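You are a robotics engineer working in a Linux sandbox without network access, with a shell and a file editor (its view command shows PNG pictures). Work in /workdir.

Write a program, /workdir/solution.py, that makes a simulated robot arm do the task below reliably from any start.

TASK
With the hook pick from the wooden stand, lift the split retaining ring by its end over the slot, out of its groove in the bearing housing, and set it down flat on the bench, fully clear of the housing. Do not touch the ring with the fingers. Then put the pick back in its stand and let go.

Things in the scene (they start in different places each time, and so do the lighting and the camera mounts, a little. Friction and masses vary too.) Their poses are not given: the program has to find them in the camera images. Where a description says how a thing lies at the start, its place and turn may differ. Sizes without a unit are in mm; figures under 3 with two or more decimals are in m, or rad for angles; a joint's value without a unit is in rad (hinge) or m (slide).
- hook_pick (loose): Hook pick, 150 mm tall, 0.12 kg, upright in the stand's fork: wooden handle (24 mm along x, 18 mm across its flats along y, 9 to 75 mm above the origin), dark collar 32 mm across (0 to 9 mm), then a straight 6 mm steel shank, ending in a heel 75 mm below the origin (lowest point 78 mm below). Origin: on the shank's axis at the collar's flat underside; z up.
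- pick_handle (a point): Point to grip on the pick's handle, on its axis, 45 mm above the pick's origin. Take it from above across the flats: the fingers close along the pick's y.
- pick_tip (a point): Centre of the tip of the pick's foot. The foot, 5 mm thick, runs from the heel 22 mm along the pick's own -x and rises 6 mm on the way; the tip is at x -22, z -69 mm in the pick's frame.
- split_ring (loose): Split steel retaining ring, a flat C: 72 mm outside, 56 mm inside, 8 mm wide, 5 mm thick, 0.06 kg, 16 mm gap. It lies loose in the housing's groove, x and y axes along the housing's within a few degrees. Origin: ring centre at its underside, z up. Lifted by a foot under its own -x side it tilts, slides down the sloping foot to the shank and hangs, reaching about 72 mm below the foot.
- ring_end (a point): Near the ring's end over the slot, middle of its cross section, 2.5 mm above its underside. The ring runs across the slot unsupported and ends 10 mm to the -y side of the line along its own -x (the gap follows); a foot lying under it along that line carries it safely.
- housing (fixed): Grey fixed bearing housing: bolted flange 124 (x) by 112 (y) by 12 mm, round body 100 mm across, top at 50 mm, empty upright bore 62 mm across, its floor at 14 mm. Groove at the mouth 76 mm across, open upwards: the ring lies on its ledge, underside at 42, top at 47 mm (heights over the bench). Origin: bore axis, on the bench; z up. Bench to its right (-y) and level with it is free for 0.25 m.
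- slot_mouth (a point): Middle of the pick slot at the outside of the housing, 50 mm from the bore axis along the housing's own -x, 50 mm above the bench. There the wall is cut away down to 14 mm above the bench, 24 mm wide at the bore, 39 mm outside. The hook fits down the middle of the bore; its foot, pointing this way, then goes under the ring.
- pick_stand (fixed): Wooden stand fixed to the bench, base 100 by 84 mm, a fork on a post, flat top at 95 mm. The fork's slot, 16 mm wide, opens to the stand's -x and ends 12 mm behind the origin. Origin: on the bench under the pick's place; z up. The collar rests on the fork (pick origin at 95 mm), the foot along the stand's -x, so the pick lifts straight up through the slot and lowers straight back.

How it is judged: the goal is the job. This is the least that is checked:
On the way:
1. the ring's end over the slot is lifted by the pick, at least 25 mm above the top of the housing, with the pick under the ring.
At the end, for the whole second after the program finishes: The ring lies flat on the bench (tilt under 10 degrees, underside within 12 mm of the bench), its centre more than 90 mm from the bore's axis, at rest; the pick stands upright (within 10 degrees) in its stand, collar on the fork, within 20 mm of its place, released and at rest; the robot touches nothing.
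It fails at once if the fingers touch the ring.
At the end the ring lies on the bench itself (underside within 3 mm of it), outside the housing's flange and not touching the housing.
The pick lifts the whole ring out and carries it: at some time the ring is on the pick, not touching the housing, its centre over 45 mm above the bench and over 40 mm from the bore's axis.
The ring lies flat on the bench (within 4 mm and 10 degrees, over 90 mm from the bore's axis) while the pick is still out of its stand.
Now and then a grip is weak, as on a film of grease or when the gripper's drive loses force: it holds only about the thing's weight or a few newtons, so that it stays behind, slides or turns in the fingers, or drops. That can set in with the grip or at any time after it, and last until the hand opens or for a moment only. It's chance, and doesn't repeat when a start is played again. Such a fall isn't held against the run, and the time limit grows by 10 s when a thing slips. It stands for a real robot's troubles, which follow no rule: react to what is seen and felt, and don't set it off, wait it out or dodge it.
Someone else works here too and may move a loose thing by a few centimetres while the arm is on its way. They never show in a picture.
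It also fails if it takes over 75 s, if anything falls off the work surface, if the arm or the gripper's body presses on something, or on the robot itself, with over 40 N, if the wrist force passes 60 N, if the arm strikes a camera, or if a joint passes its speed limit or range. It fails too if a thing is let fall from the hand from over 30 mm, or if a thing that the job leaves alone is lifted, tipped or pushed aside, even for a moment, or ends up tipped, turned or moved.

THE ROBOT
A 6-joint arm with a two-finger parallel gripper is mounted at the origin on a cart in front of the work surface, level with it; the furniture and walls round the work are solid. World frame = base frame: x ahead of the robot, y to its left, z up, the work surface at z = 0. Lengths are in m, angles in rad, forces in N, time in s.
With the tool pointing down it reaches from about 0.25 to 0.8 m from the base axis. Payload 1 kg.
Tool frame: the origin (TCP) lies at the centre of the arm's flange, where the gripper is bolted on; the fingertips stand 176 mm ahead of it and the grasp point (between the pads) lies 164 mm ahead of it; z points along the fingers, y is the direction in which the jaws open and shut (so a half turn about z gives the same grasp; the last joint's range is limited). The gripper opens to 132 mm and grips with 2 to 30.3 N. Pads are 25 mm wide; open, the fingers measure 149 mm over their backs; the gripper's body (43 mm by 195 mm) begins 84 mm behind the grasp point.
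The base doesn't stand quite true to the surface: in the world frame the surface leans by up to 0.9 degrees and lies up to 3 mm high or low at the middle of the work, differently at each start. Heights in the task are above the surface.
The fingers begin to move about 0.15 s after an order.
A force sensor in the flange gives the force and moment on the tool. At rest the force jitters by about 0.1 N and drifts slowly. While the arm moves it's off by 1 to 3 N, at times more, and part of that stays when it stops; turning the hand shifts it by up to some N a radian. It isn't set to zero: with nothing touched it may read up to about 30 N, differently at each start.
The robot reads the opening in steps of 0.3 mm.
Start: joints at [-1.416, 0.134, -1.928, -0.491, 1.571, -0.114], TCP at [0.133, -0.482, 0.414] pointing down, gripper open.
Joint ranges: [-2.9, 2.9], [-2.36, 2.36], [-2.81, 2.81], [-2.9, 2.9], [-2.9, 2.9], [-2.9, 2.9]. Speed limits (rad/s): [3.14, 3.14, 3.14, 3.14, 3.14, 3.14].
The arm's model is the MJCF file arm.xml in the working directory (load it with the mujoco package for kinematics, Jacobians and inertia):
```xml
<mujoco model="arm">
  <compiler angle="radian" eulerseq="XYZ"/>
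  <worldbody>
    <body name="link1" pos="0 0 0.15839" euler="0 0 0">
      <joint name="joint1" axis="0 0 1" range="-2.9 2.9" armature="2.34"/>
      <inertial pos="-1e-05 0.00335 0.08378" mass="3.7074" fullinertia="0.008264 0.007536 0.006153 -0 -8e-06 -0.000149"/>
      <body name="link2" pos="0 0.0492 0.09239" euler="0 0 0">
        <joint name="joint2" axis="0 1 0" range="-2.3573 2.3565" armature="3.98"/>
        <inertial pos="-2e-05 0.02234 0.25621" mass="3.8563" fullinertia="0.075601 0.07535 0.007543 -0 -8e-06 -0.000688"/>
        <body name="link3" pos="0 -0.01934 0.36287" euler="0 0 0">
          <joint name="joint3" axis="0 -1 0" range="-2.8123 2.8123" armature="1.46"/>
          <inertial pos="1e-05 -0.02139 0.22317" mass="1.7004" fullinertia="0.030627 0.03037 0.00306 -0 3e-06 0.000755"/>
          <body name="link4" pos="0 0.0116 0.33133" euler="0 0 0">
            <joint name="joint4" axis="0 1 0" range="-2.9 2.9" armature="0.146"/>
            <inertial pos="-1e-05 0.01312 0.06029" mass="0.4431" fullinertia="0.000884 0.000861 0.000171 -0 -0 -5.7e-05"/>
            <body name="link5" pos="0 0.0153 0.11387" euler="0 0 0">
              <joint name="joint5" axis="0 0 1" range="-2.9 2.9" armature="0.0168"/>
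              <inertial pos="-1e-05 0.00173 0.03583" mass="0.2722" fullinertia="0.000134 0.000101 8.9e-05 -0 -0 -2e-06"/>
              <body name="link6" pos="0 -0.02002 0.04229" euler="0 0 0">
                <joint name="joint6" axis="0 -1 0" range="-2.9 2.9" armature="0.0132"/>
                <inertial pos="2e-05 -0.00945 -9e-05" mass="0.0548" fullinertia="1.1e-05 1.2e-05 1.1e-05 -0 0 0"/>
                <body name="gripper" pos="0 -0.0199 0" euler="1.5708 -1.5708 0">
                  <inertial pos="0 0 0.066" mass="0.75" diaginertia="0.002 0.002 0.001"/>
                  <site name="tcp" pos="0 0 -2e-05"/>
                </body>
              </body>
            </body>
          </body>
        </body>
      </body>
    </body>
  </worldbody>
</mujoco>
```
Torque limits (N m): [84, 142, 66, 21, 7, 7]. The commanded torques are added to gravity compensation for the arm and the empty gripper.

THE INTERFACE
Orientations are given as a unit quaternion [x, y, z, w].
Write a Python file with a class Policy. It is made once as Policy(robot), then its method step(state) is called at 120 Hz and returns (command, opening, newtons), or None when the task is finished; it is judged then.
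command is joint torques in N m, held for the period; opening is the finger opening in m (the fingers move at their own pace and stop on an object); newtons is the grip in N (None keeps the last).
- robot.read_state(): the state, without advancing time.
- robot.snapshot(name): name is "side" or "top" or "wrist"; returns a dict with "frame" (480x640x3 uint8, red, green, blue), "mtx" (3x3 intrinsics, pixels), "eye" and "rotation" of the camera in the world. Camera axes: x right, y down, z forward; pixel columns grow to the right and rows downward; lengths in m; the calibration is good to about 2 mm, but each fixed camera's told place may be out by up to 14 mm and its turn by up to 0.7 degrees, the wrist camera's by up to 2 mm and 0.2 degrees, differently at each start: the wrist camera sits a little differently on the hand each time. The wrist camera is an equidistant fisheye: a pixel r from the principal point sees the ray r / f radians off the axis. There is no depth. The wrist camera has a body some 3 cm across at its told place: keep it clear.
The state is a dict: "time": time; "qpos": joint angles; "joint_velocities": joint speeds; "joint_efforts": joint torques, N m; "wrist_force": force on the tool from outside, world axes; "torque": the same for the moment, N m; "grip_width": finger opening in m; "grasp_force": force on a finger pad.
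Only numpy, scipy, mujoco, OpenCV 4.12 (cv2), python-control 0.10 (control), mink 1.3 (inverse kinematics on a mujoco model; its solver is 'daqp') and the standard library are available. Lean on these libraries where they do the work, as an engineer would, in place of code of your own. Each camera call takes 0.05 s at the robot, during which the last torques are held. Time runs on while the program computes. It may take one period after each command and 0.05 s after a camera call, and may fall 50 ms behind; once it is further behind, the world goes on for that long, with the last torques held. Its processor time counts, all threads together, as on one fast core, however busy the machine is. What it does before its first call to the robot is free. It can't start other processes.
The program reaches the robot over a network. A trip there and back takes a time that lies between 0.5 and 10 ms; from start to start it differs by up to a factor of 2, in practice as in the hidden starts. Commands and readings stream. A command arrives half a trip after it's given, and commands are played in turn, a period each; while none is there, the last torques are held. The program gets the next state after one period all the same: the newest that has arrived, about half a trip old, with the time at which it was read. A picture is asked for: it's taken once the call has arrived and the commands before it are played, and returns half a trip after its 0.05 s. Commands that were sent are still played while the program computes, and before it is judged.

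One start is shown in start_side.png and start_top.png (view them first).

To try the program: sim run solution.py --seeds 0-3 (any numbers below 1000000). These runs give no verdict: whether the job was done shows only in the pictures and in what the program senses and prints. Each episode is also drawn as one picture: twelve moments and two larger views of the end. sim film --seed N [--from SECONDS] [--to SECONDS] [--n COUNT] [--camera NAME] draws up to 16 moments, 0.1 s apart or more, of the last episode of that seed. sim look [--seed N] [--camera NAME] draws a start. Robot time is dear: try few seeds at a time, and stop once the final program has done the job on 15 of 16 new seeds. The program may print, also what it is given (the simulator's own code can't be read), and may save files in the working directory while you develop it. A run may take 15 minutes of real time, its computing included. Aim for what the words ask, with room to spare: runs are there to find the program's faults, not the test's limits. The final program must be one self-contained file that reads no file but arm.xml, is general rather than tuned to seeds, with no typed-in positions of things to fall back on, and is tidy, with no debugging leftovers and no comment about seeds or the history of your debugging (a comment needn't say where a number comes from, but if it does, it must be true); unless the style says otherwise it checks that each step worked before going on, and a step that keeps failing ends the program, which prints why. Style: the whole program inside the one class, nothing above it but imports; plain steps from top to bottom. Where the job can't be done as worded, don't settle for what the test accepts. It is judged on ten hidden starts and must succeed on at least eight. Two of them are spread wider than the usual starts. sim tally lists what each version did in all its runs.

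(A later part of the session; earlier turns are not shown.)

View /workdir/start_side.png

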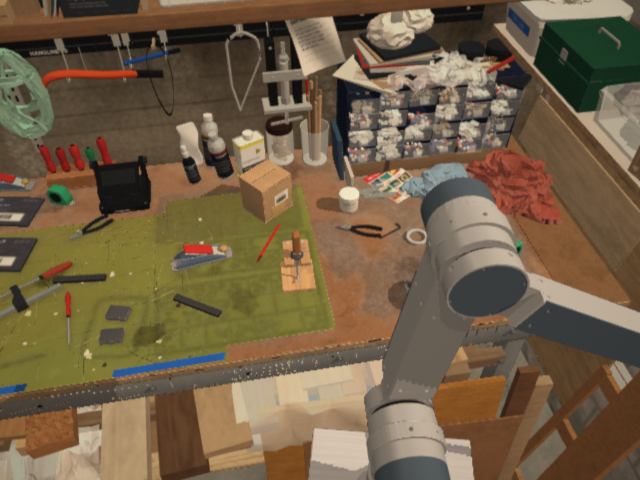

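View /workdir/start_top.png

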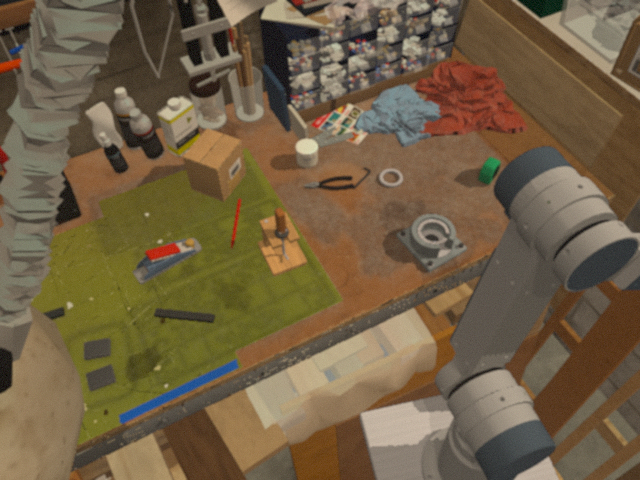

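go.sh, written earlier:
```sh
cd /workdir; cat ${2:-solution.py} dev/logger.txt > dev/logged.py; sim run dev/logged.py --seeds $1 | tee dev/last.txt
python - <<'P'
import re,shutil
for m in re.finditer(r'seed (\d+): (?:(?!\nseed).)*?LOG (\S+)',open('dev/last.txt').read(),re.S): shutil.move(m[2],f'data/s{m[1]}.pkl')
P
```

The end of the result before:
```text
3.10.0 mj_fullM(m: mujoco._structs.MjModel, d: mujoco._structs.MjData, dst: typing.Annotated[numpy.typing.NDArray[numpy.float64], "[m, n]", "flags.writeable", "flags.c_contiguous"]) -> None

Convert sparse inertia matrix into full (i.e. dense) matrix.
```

```bash
cd /workdir; bash dev/go.sh 2-5; cat > dev/sum.py <<'E'
exec(open('dev/ld.py').read())
for s in sys.argv[1:]:
    log,pics,notes,fr=load(s); print('=== seed',s,'spot',fmt(fr['spot']) if fr['spot'] is not None else None); 
    t=np.array([l[0]['time'] for l in log]); g=np.array([l[0]['grasp_force'] for l in log]); w=np.array([l[0]['grip_width'] for l in log])
    k=(g<27)&(w<.0185); print('weak force at',t[k][[0,-1]] if k.any() else None,k.sum(),'track',np.linalg.norm(np.array([l[4] for l in log])[:-2]-np.array([l[3] for l in log])[2:],axis=1).max().round(4))
    print('\n'.join(n for n in notes))
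E
python dev/sum.py 2 3 4 5
```

```text
seed 2: ran (36.73 s, 0.73 s of it while the program computed)
  peaks (forces smoothed over 0.04 s; joint_speed as a share of its limit): {'wrist_N': 3.67, 'joint_speed': 0.54}
  printed:
    LOG data/r_27187_30182.pkl
seed 3: ran (35.0 s, 0.92 s of it while the program computed)
  peaks (forces smoothed over 0.04 s; joint_speed as a share of its limit): {'wrist_N': 3.5, 'joint_speed': 0.52}
  printed:
    LOG data/r_27163_30904.pkl
seed 4: ran (34.89 s, 0.88 s of it while the program computed)
  peaks (forces smoothed over 0.04 s; joint_speed as a share of its limit): {'wrist_N': 3.55, 'joint_speed': 0.53}
  printed:
    LOG data/r_24834_32531.pkl
seed 5: ran (34.71 s, 0.82 s of it while the program computed)
  peaks (forces smoothed over 0.04 s; joint_speed as a share of its limit): {'wrist_N': 3.6, 'joint_speed': 0.55}
  printed:
    LOG data/r_28100_30620.pkl
seed 2 drawn, picture: /workdir/pics/film_8_2.png
seed 3 drawn, picture: /workdir/pics/film_8_3.png
seed 4 drawn, picture: /workdir/pics/film_8_4.png
seed 5 drawn, picture: /workdir/pics/film_8_5.png
4 run
=== seed 2 spot [ 584.8 -187.5   -3.9    0.     0.     0. ]
weak force at [ 7.992 34.333] 2 track 0.0033
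0.11 pic 0 housing_part  [600.2, 67.4, 0.0, -26.7, 0.0, 0.0] 0.8
0.11 pic 0 stand_part  [418.0, 415.1, 0.0, -15.0, 0.0, 0.0] 0.71
3.17 pic 1 housing_part  [583.1, 68.7, -2.6, -26.5, 0.0, 0.0] 0.86
4.17 pic 2 housing_part  [582.8, 68.5, -2.3, -26.5, 0.0, 0.0] 0.8
5.42 pic 3 stand_part  [396.9, 412.5, 0.4, -14.6, 0.0, 0.0] 0.77
6.20 pic 4 stand_part  [398.0, 412.7, 1.3, -14.5, -0.7, 0.5] 0.78
6.36 pic 5 pick_part  [395.5, 412.4, 96.3, -14.7, 0.0, 0.0] 0.96
7.31 pic 6 pick_part  [395.3, 412.5, 96.3, -12.3, 0.0, 0.0] 0.92
8.29 pic 7 pick_part HAND [0.1, -0.6, -44.1, 0.0, 0.7, 0.0] 0.93
8.72 pic 8 pick_part HAND [-0.0, -0.6, -44.2, -0.0, 0.7, 0.0] 0.93
9.68 pic 9 pick_part HAND [0.1, -0.6, -43.5, -0.0, 0.8, -0.0] 0.95
12.01 pic 10 pick_part HAND [0.1, -0.5, -44.1, -0.0, 0.5, -0.0] 0.96
13.91 STOPPED 4 [584.8, -187.5, 118.2, 0.0, -0.7, -0.1]
14.60 pic 11 pick_part HAND [0.1, -0.5, -44.5, -0.0, 0.5, -0.0] 0.96
15.89 pic 12 pick_part HAND [0.1, -0.6, -44.3, -0.0, 0.4, -0.0] 0.94
16.98 pic 13 pick_part HAND [0.1, -0.6, -44.5, -0.0, 0.4, -0.0] 0.94
18.53 pic 14 pick_part HAND [0.1, -0.6, -44.4, -0.0, 0.4, -0.0] 0.94
20.32 pic 15 pick_part HAND [0.0, -0.6, -44.3, -0.0, 0.5, -0.0] 0.95
23.40 pic 16 pick_part HAND [0.3, -0.6, -44.0, -0.0, 0.7, -0.0] 0.93
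24.41 pic 17 pick_part HAND [0.2, -0.6, -44.3, -0.0, 0.6, -0.0] 0.92
25.75 pic 18 pick_part HAND [0.2, -0.6, -44.0, -0.0, 0.5, -0.0] 0.93
27.32 pic 19 pick_part HAND [0.3, -0.5, -44.9, -0.0, 0.0, 0.0] 0.91
28.31 pic 20 pick_part HAND [0.2, -0.5, -45.3, -0.0, 0.0, -0.0] 0.88
30.42 pic 21 pick_part HAND [0.2, -0.6, -44.0, -0.0, 0.7, -0.0] 0.95
32.69 pic 22 pick_part HAND [-0.2, -0.6, -44.4, -0.0, 0.7, -0.0] 0.96
34.17 STOPPED 3 [396.7, 413.4, 141.6, -14.7, -0.5, 0.2]
35.25 pic 23 pick_part  [396.8, 412.8, 96.3, -16.3, 0.0, 0.0] 0.87
=== seed 3 spot [ 567.  -200.6   -2.3    0.     0.     0. ]
weak force at [ 8.042 32.567] 2 track 0.0028
0.11 pic 0 housing_part  [481.2, -47.1, 0.0, 16.8, 0.0, 0.0] 0.73
0.11 pic 0 stand_part  [445.4, 311.6, 0.0, 1.0, 0.0, 0.0] 0.58
3.34 pic 1 housing_part  [478.6, -37.9, -5.3, 17.1, 0.0, 0.0] 0.8
4.38 pic 2 housing_part  [479.0, -38.6, -3.8, 17.0, 0.0, 0.0] 0.79
5.42 pic 3 stand_part  [444.3, 319.2, -0.9, 0.9, 0.0, 0.0] 0.55
6.23 pic 4 stand_part  [445.6, 320.2, -2.1, 0.5, -1.6, 0.4] 0.69
6.40 pic 5 pick_part  [441.3, 319.5, 92.8, 2.5, 0.0, 0.0] 1.0
7.38 pic 6 pick_part  [441.1, 319.3, 92.8, 4.2, 0.0, 0.0] 0.96
8.34 pic 7 pick_part HAND [0.8, -0.3, -43.6, 0.0, -0.2, -0.0] 0.9
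8.82 pic 8 pick_part HAND [0.7, -0.3, -43.7, 0.0, -0.1, 0.0] 0.91
9.78 pic 9 pick_part HAND [0.5, -0.3, -44.1, 0.0, 0.1, 0.0] 0.95
11.76 pic 10 pick_part HAND [0.9, -0.3, -44.1, 0.0, -0.4, 0.0] 0.94
13.53 STOPPED 4 [567.0, -200.3, 119.8, -0.0, 0.2, 0.1]
14.21 pic 11 pick_part HAND [0.8, -0.3, -44.2, 0.0, -0.5, -0.0] 0.94
15.23 pic 12 pick_part HAND [1.0, -0.3, -43.9, 0.0, -0.6, 0.0] 0.94
16.32 pic 13 pick_part HAND [1.0, -0.3, -43.8, -0.0, -0.5, -0.0] 0.91
17.88 pic 14 pick_part HAND [0.9, -0.3, -43.8, 0.0, -0.4, -0.0] 0.95
19.68 pic 15 pick_part HAND [1.0, -0.3, -43.6, 0.0, -0.4, -0.0] 0.94
21.98 pic 16 pick_part HAND [1.1, -0.3, -43.2, 0.0, -0.4, -0.0] 0.89
22.98 pic 17 pick_part HAND [1.0, -0.3, -43.8, 0.0, -0.5, -0.0] 0.95
24.32 pic 18 pick_part HAND [0.9, -0.3, -44.0, 0.0, -0.5, -0.0] 0.93
25.88 pic 19 pick_part HAND [0.7, -0.4, -45.1, 0.0, -0.8, -0.0] 0.87
26.86 pic 20 pick_part HAND [0.8, -0.4, -44.1, 0.0, -0.7, -0.0] 0.91
28.98 pic 21 pick_part HAND [0.7, -0.3, -44.1, 0.0, -0.1, -0.0] 0.94
30.93 pic 22 pick_part HAND [0.5, -0.3, -43.9, 0.0, 0.2, -0.0] 0.95
32.41 STOPPED 3 [442.9, 319.8, 137.8, 0.3, 0.3, -0.0]
33.48 pic 23 pick_part  [443.1, 319.7, 92.8, -0.2, 0.0, 0.0] 0.9
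=== seed 4 spot [630.4 -49.3   1.    0.    0.    0. ]
weak force at [ 8.75  32.508] 2 track 0.003
0.11 pic 0 housing_part  [647.2, 99.7, 0.0, 16.1, 0.0, 0.0] 0.71
0.11 pic 0 stand_part  [450.9, 417.3, 0.0, -6.1, 0.0, 0.0] 0.75
3.94 pic 1 housing_part  [671.9, 101.2, -2.0, 17.4, 0.0, 0.0] 0.82
4.94 pic 2 housing_part  [672.4, 100.7, -0.4, 17.4, 0.0, 0.0] 0.8
6.16 pic 3 stand_part  [465.4, 420.3, 2.1, -4.7, 0.0, 0.0] 0.78
6.97 pic 4 stand_part  [465.7, 419.8, 2.2, -4.8, 0.1, -0.3] 0.72
7.13 pic 5 pick_part  [465.7, 418.5, 97.2, -3.1, 0.0, 0.0] 0.92
8.08 pic 6 pick_part  [465.8, 418.4, 97.2, -3.3, 0.0, 0.0] 0.87
9.05 pic 7 pick_part HAND [0.1, -0.3, -45.4, 0.0, 0.7, -0.0] 0.91
9.48 pic 8 pick_part HAND [0.2, -0.3, -45.3, 0.0, 0.7, -0.0] 0.93
10.44 pic 9 pick_part HAND [0.2, -0.3, -44.9, 0.0, 1.0, -0.0] 0.97
12.30 pic 10 pick_part HAND [0.3, -0.3, -45.2, 0.0, 0.8, -0.0] 0.9
14.07 STOPPED 4 [630.0, -49.4, 124.2, 0.0, -0.9, -0.1]
14.76 pic 11 pick_part HAND [-0.0, -0.3, -45.9, 0.0, 0.7, -0.0] 0.93
15.74 pic 12 pick_part HAND [0.4, -0.3, -45.5, 0.0, 0.5, -0.0] 0.93
16.82 pic 13 pick_part HAND [-0.3, -0.3, -45.2, 0.0, 1.4, -0.0] 0.9
18.38 pic 14 pick_part HAND [0.5, -0.3, -44.9, -0.0, 0.8, -0.0] 0.91
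20.18 pic 15 pick_part HAND [0.1, -0.3, -45.5, 0.0, 0.8, -0.0] 0.86
21.74 pic 16 pick_part HAND [0.0, -0.3, -45.3, 0.0, 1.0, -0.0] 0.92
22.75 pic 17 pick_part HAND [0.4, -0.3, -45.3, 0.0, 0.6, -0.0] 0.9
24.09 pic 18 pick_part HAND [0.4, -0.3, -45.2, 0.0, 0.7, -0.0] 0.94
25.80 pic 19 pick_part HAND [0.2, -0.3, -45.6, 0.0, 0.5, -0.0] 0.94
26.79 pic 20 pick_part HAND [0.3, -0.3, -45.7, 0.0, 0.4, -0.0] 0.91
28.98 pic 21 pick_part HAND [0.4, -0.3, -45.5, 0.0, 0.7, -0.0] 0.94
30.79 pic 22 pick_part HAND [0.1, -0.3, -45.1, 0.0, 0.9, -0.0] 0.99
32.35 STOPPED 3 [465.5, 421.1, 142.1, -4.9, -0.8, 0.1]
33.43 pic 23 pick_part  [466.3, 421.0, 97.2, -3.1, 0.0, 0.0] 0.83
=== seed 5 spot [ 650.8 -214.1   -6.3    0.     0.     0. ]
weak force at [ 7.958 32.325] 2 track 0.0033
0.11 pic 0 housing_part  [626.3, -53.4, 0.0, -22.8, 0.0, 0.0] 0.66
0.11 pic 0 stand_part  [472.8, 272.7, 0.0, -11.4, 0.0, 0.0] 0.76
3.11 pic 1 housing_part  [643.4, -51.1, -8.0, -22.2, 0.0, 0.0] 0.79
4.14 pic 2 housing_part  [642.8, -52.1, -6.0, -22.1, 0.0, 0.0] 0.78
5.34 pic 3 stand_part  [481.8, 276.6, -0.8, -10.9, 0.0, 0.0] 0.74
6.16 pic 4 stand_part  [482.7, 277.5, -0.4, -11.0, -0.5, 0.8] 0.74
6.33 pic 5 pick_part  [480.6, 277.8, 94.6, -8.9, 0.0, 0.0] 0.95
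7.29 pic 6 pick_part  [480.2, 278.0, 94.6, -7.5, 0.0, 0.0] 0.8
8.26 pic 7 pick_part HAND [0.2, -0.8, -43.9, 0.0, 0.9, 0.0] 0.91
8.72 pic 8 pick_part HAND [0.2, -0.8, -44.0, 0.0, 0.8, 0.0] 0.87
9.68 pic 9 pick_part HAND [0.1, -0.8, -43.9, 0.0, 0.9, 0.0] 0.94
11.62 pic 10 pick_part HAND [0.3, -0.8, -43.9, 0.0, 0.8, 0.0] 0.95
13.47 STOPPED 4 [650.4, -213.8, 115.5, 0.0, -0.9, -0.1]
14.16 pic 11 pick_part HAND [0.2, -0.8, -43.9, 0.0, 0.8, 0.0] 0.91
15.28 pic 12 pick_part HAND [0.4, -0.8, -43.7, 0.0, 0.6, 0.0] 0.89
16.36 pic 13 pick_part HAND [1.1, -0.8, -43.6, 0.0, 0.2, 0.0] 0.84
17.93 pic 14 pick_part HAND [0.4, -0.8, -43.7, -0.0, 0.6, 0.0] 0.88
19.72 pic 15 pick_part HAND [0.4, -0.8, -44.2, 0.0, 0.6, 0.0] 0.82
22.10 pic 16 pick_part HAND [0.4, -0.8, -44.0, 0.0, 0.7, 0.0] 0.85
23.11 pic 17 pick_part HAND [0.8, -0.8, -43.8, 0.0, 0.5, 0.0] 0.91
24.45 pic 18 pick_part HAND [0.4, -0.8, -43.8, 0.0, 0.7, 0.0] 0.9
25.88 pic 19 pick_part HAND [0.1, -0.9, -44.9, 0.0, 0.2, 0.0] 0.86
26.87 pic 20 pick_part HAND [0.2, -0.9, -44.8, 0.0, 0.1, 0.0] 0.87
28.80 pic 21 pick_part HAND [0.2, -0.8, -43.9, 0.0, 0.8, 0.0] 0.94
30.69 pic 22 pick_part HAND [0.1, -0.8, -44.2, 0.0, 0.8, 0.0] 0.93
32.17 STOPPED 3 [481.3, 277.9, 139.6, -11.0, -0.9, 0.1]
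33.25 pic 23 pick_part  [482.1, 277.2, 94.6, -12.1, 0.0, 0.0] 0.88
```

```bash
cd /workdir; cat > dev/t5.py <<'E'
exec(open('dev/ld.py').read())
O=[]
for s in sys.argv[1:]:
    log,pics,notes,fr=load(s)
    for i in (14,15,17,18,19,20):
        p=pics[i]; O.append(cv2.resize(np.uint8(255*(p['frame'][130:290,240:400,::-1]/255)**.75),None,fx=2,fy=2,interpolation=cv2.INTER_CUBIC))
tile(O,6,'m.png')
E
python dev/show.py 5 >/dev/null; python dev/t5.py 2 3 4 5
```

View /workdir/m.png

View /workdir/p.png

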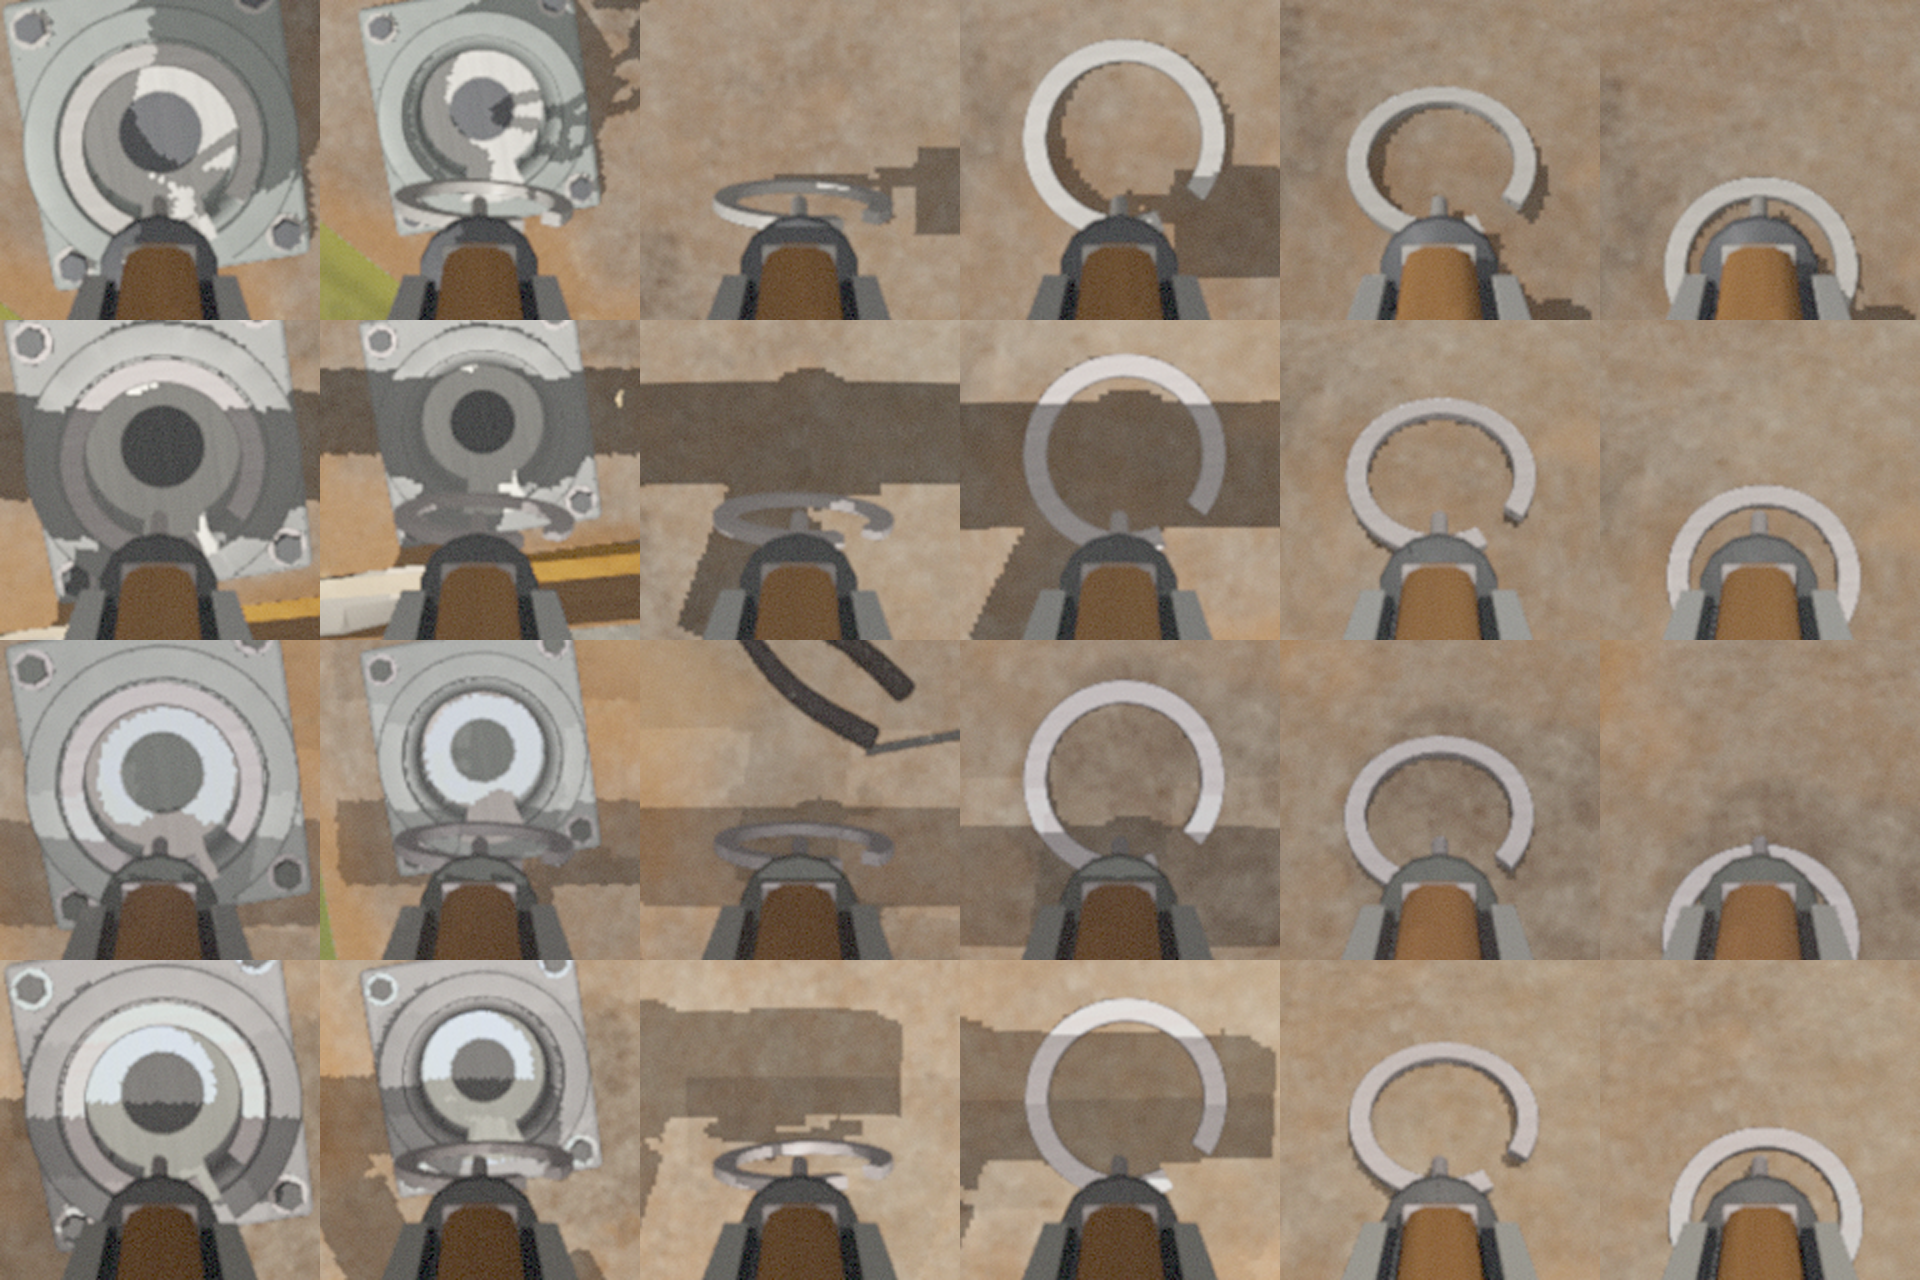

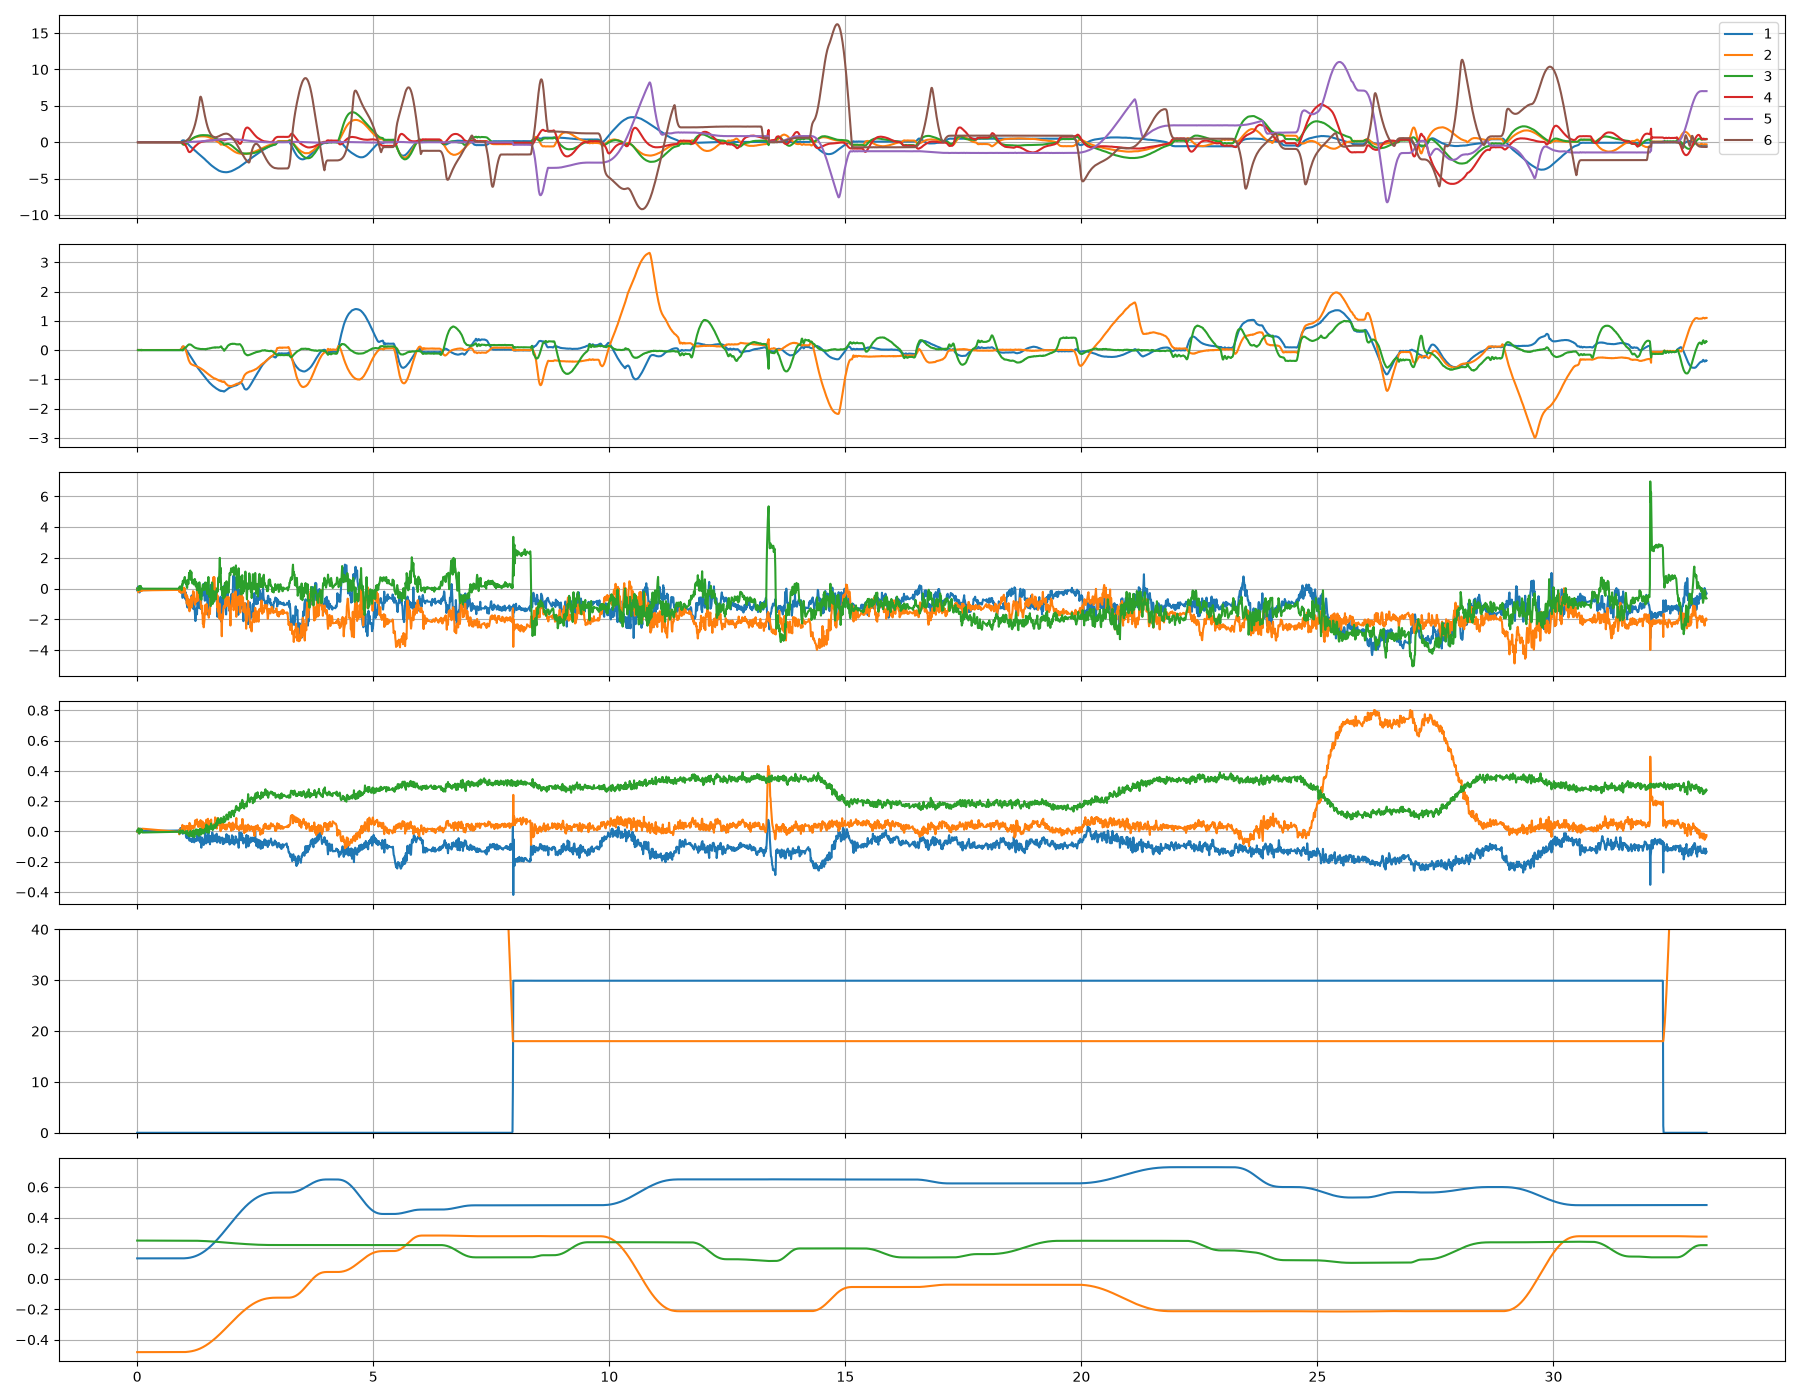

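```bash
cd /workdir; cat > dev/fault.txt <<'E'


Logged = Policy
class Policy(Logged):
    PLAN = __PLAN__
    def __init__(self, robot):
        super().__init__(robot)
        n=int(open('data/count').read()); open('data/count','w').write(str(n+1))
        self.fault=self.PLAN[n]; self.t0=None; self.fired=None; print('FAULT',self.fault)
    def mark(self,name):
        if self.fault[0]==name and self.t0 is None: self.t0=self.state['time']
    def feel_bench(self): self.mark('feel'); return super().feel_bench()
    def lift_ring(self): self.mark('lift'); return super().lift_ring()
    def lay_ring(self): self.mark('lay'); return super().lay_ring()
    def return_pick(self): self.mark('return'); return super().return_pick()
    def close_hand(self): self.mark('close'); return super().close_hand()
    def step(self,s):
        out=super().step(s)
        if out is None or self.t0 is None: return out
        _,delay,dur,gap=self.fault
        if self.fired is None and s['time']>self.t0+delay: self.fired=s['time']; self.note('FAULT')
        if self.fired is not None and s['time']<self.fired+dur and self.held is not None: return out[0],gap,2.0
        return out
E
cat > dev/gof.sh <<'E'
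cd /workdir; cat solution.py dev/logger.txt dev/fault.txt | sed "s/__PLAN__/[$2]/" > dev/faulty.py; echo 0 > data/count; sim run dev/faulty.py --seeds $1 | tee dev/last.txt
python - <<'P'
import re,shutil
for m in re.finditer(r'seed (\d+): (?:(?!\nseed).)*?LOG (\S+)',open('dev/last.txt').read(),re.S): shutil.move(m[2],f'data/s{m[1]}.pkl')
P
E
bash dev/gof.sh 6 "('feel',1.2,.4,.021)";  bash dev/gof.sh 7 "('lift',3.8,.6,.021)"; bash dev/gof.sh 8 "('lay',1.3,.4,.021)"
```

```text
seed 6: ran (15.28 s, 0.62 s of it while the program computed)
  peaks (forces smoothed over 0.04 s; joint_speed as a share of its limit): {'wrist_N': 1.77, 'joint_speed': 0.31}
  printed:
    FAULT ('feel', 1.2, 0.4, 0.021)
    the pick is not seen in the hand
    LOG data/r_26462_30130.pkl
seed 6 drawn, picture: /workdir/pics/film_9_6.png
1 run
seed 7: ran (22.62 s, 0.56 s of it while the program computed)
  peaks (forces smoothed over 0.04 s; joint_speed as a share of its limit): {'wrist_N': 2.86, 'joint_speed': 0.55}
  printed:
    FAULT ('lift', 3.8, 0.6, 0.021)
    the pick fell from the hand
    LOG data/r_27069_31628.pkl
seed 7 drawn, picture: /workdir/pics/film_10_7.png
1 run
seed 8: ran (24.84 s, 0.69 s of it while the program computed)
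  peaks (forces smoothed over 0.04 s; joint_speed as a share of its limit): {'wrist_N': 2.96, 'joint_speed': 0.39}
  printed:
    FAULT ('lay', 1.3, 0.4, 0.021)
    the pick fell from the hand
    LOG data/r_27660_32514.pkl
seed 8 drawn, picture: /workdir/pics/film_11_8.png
1 run
```

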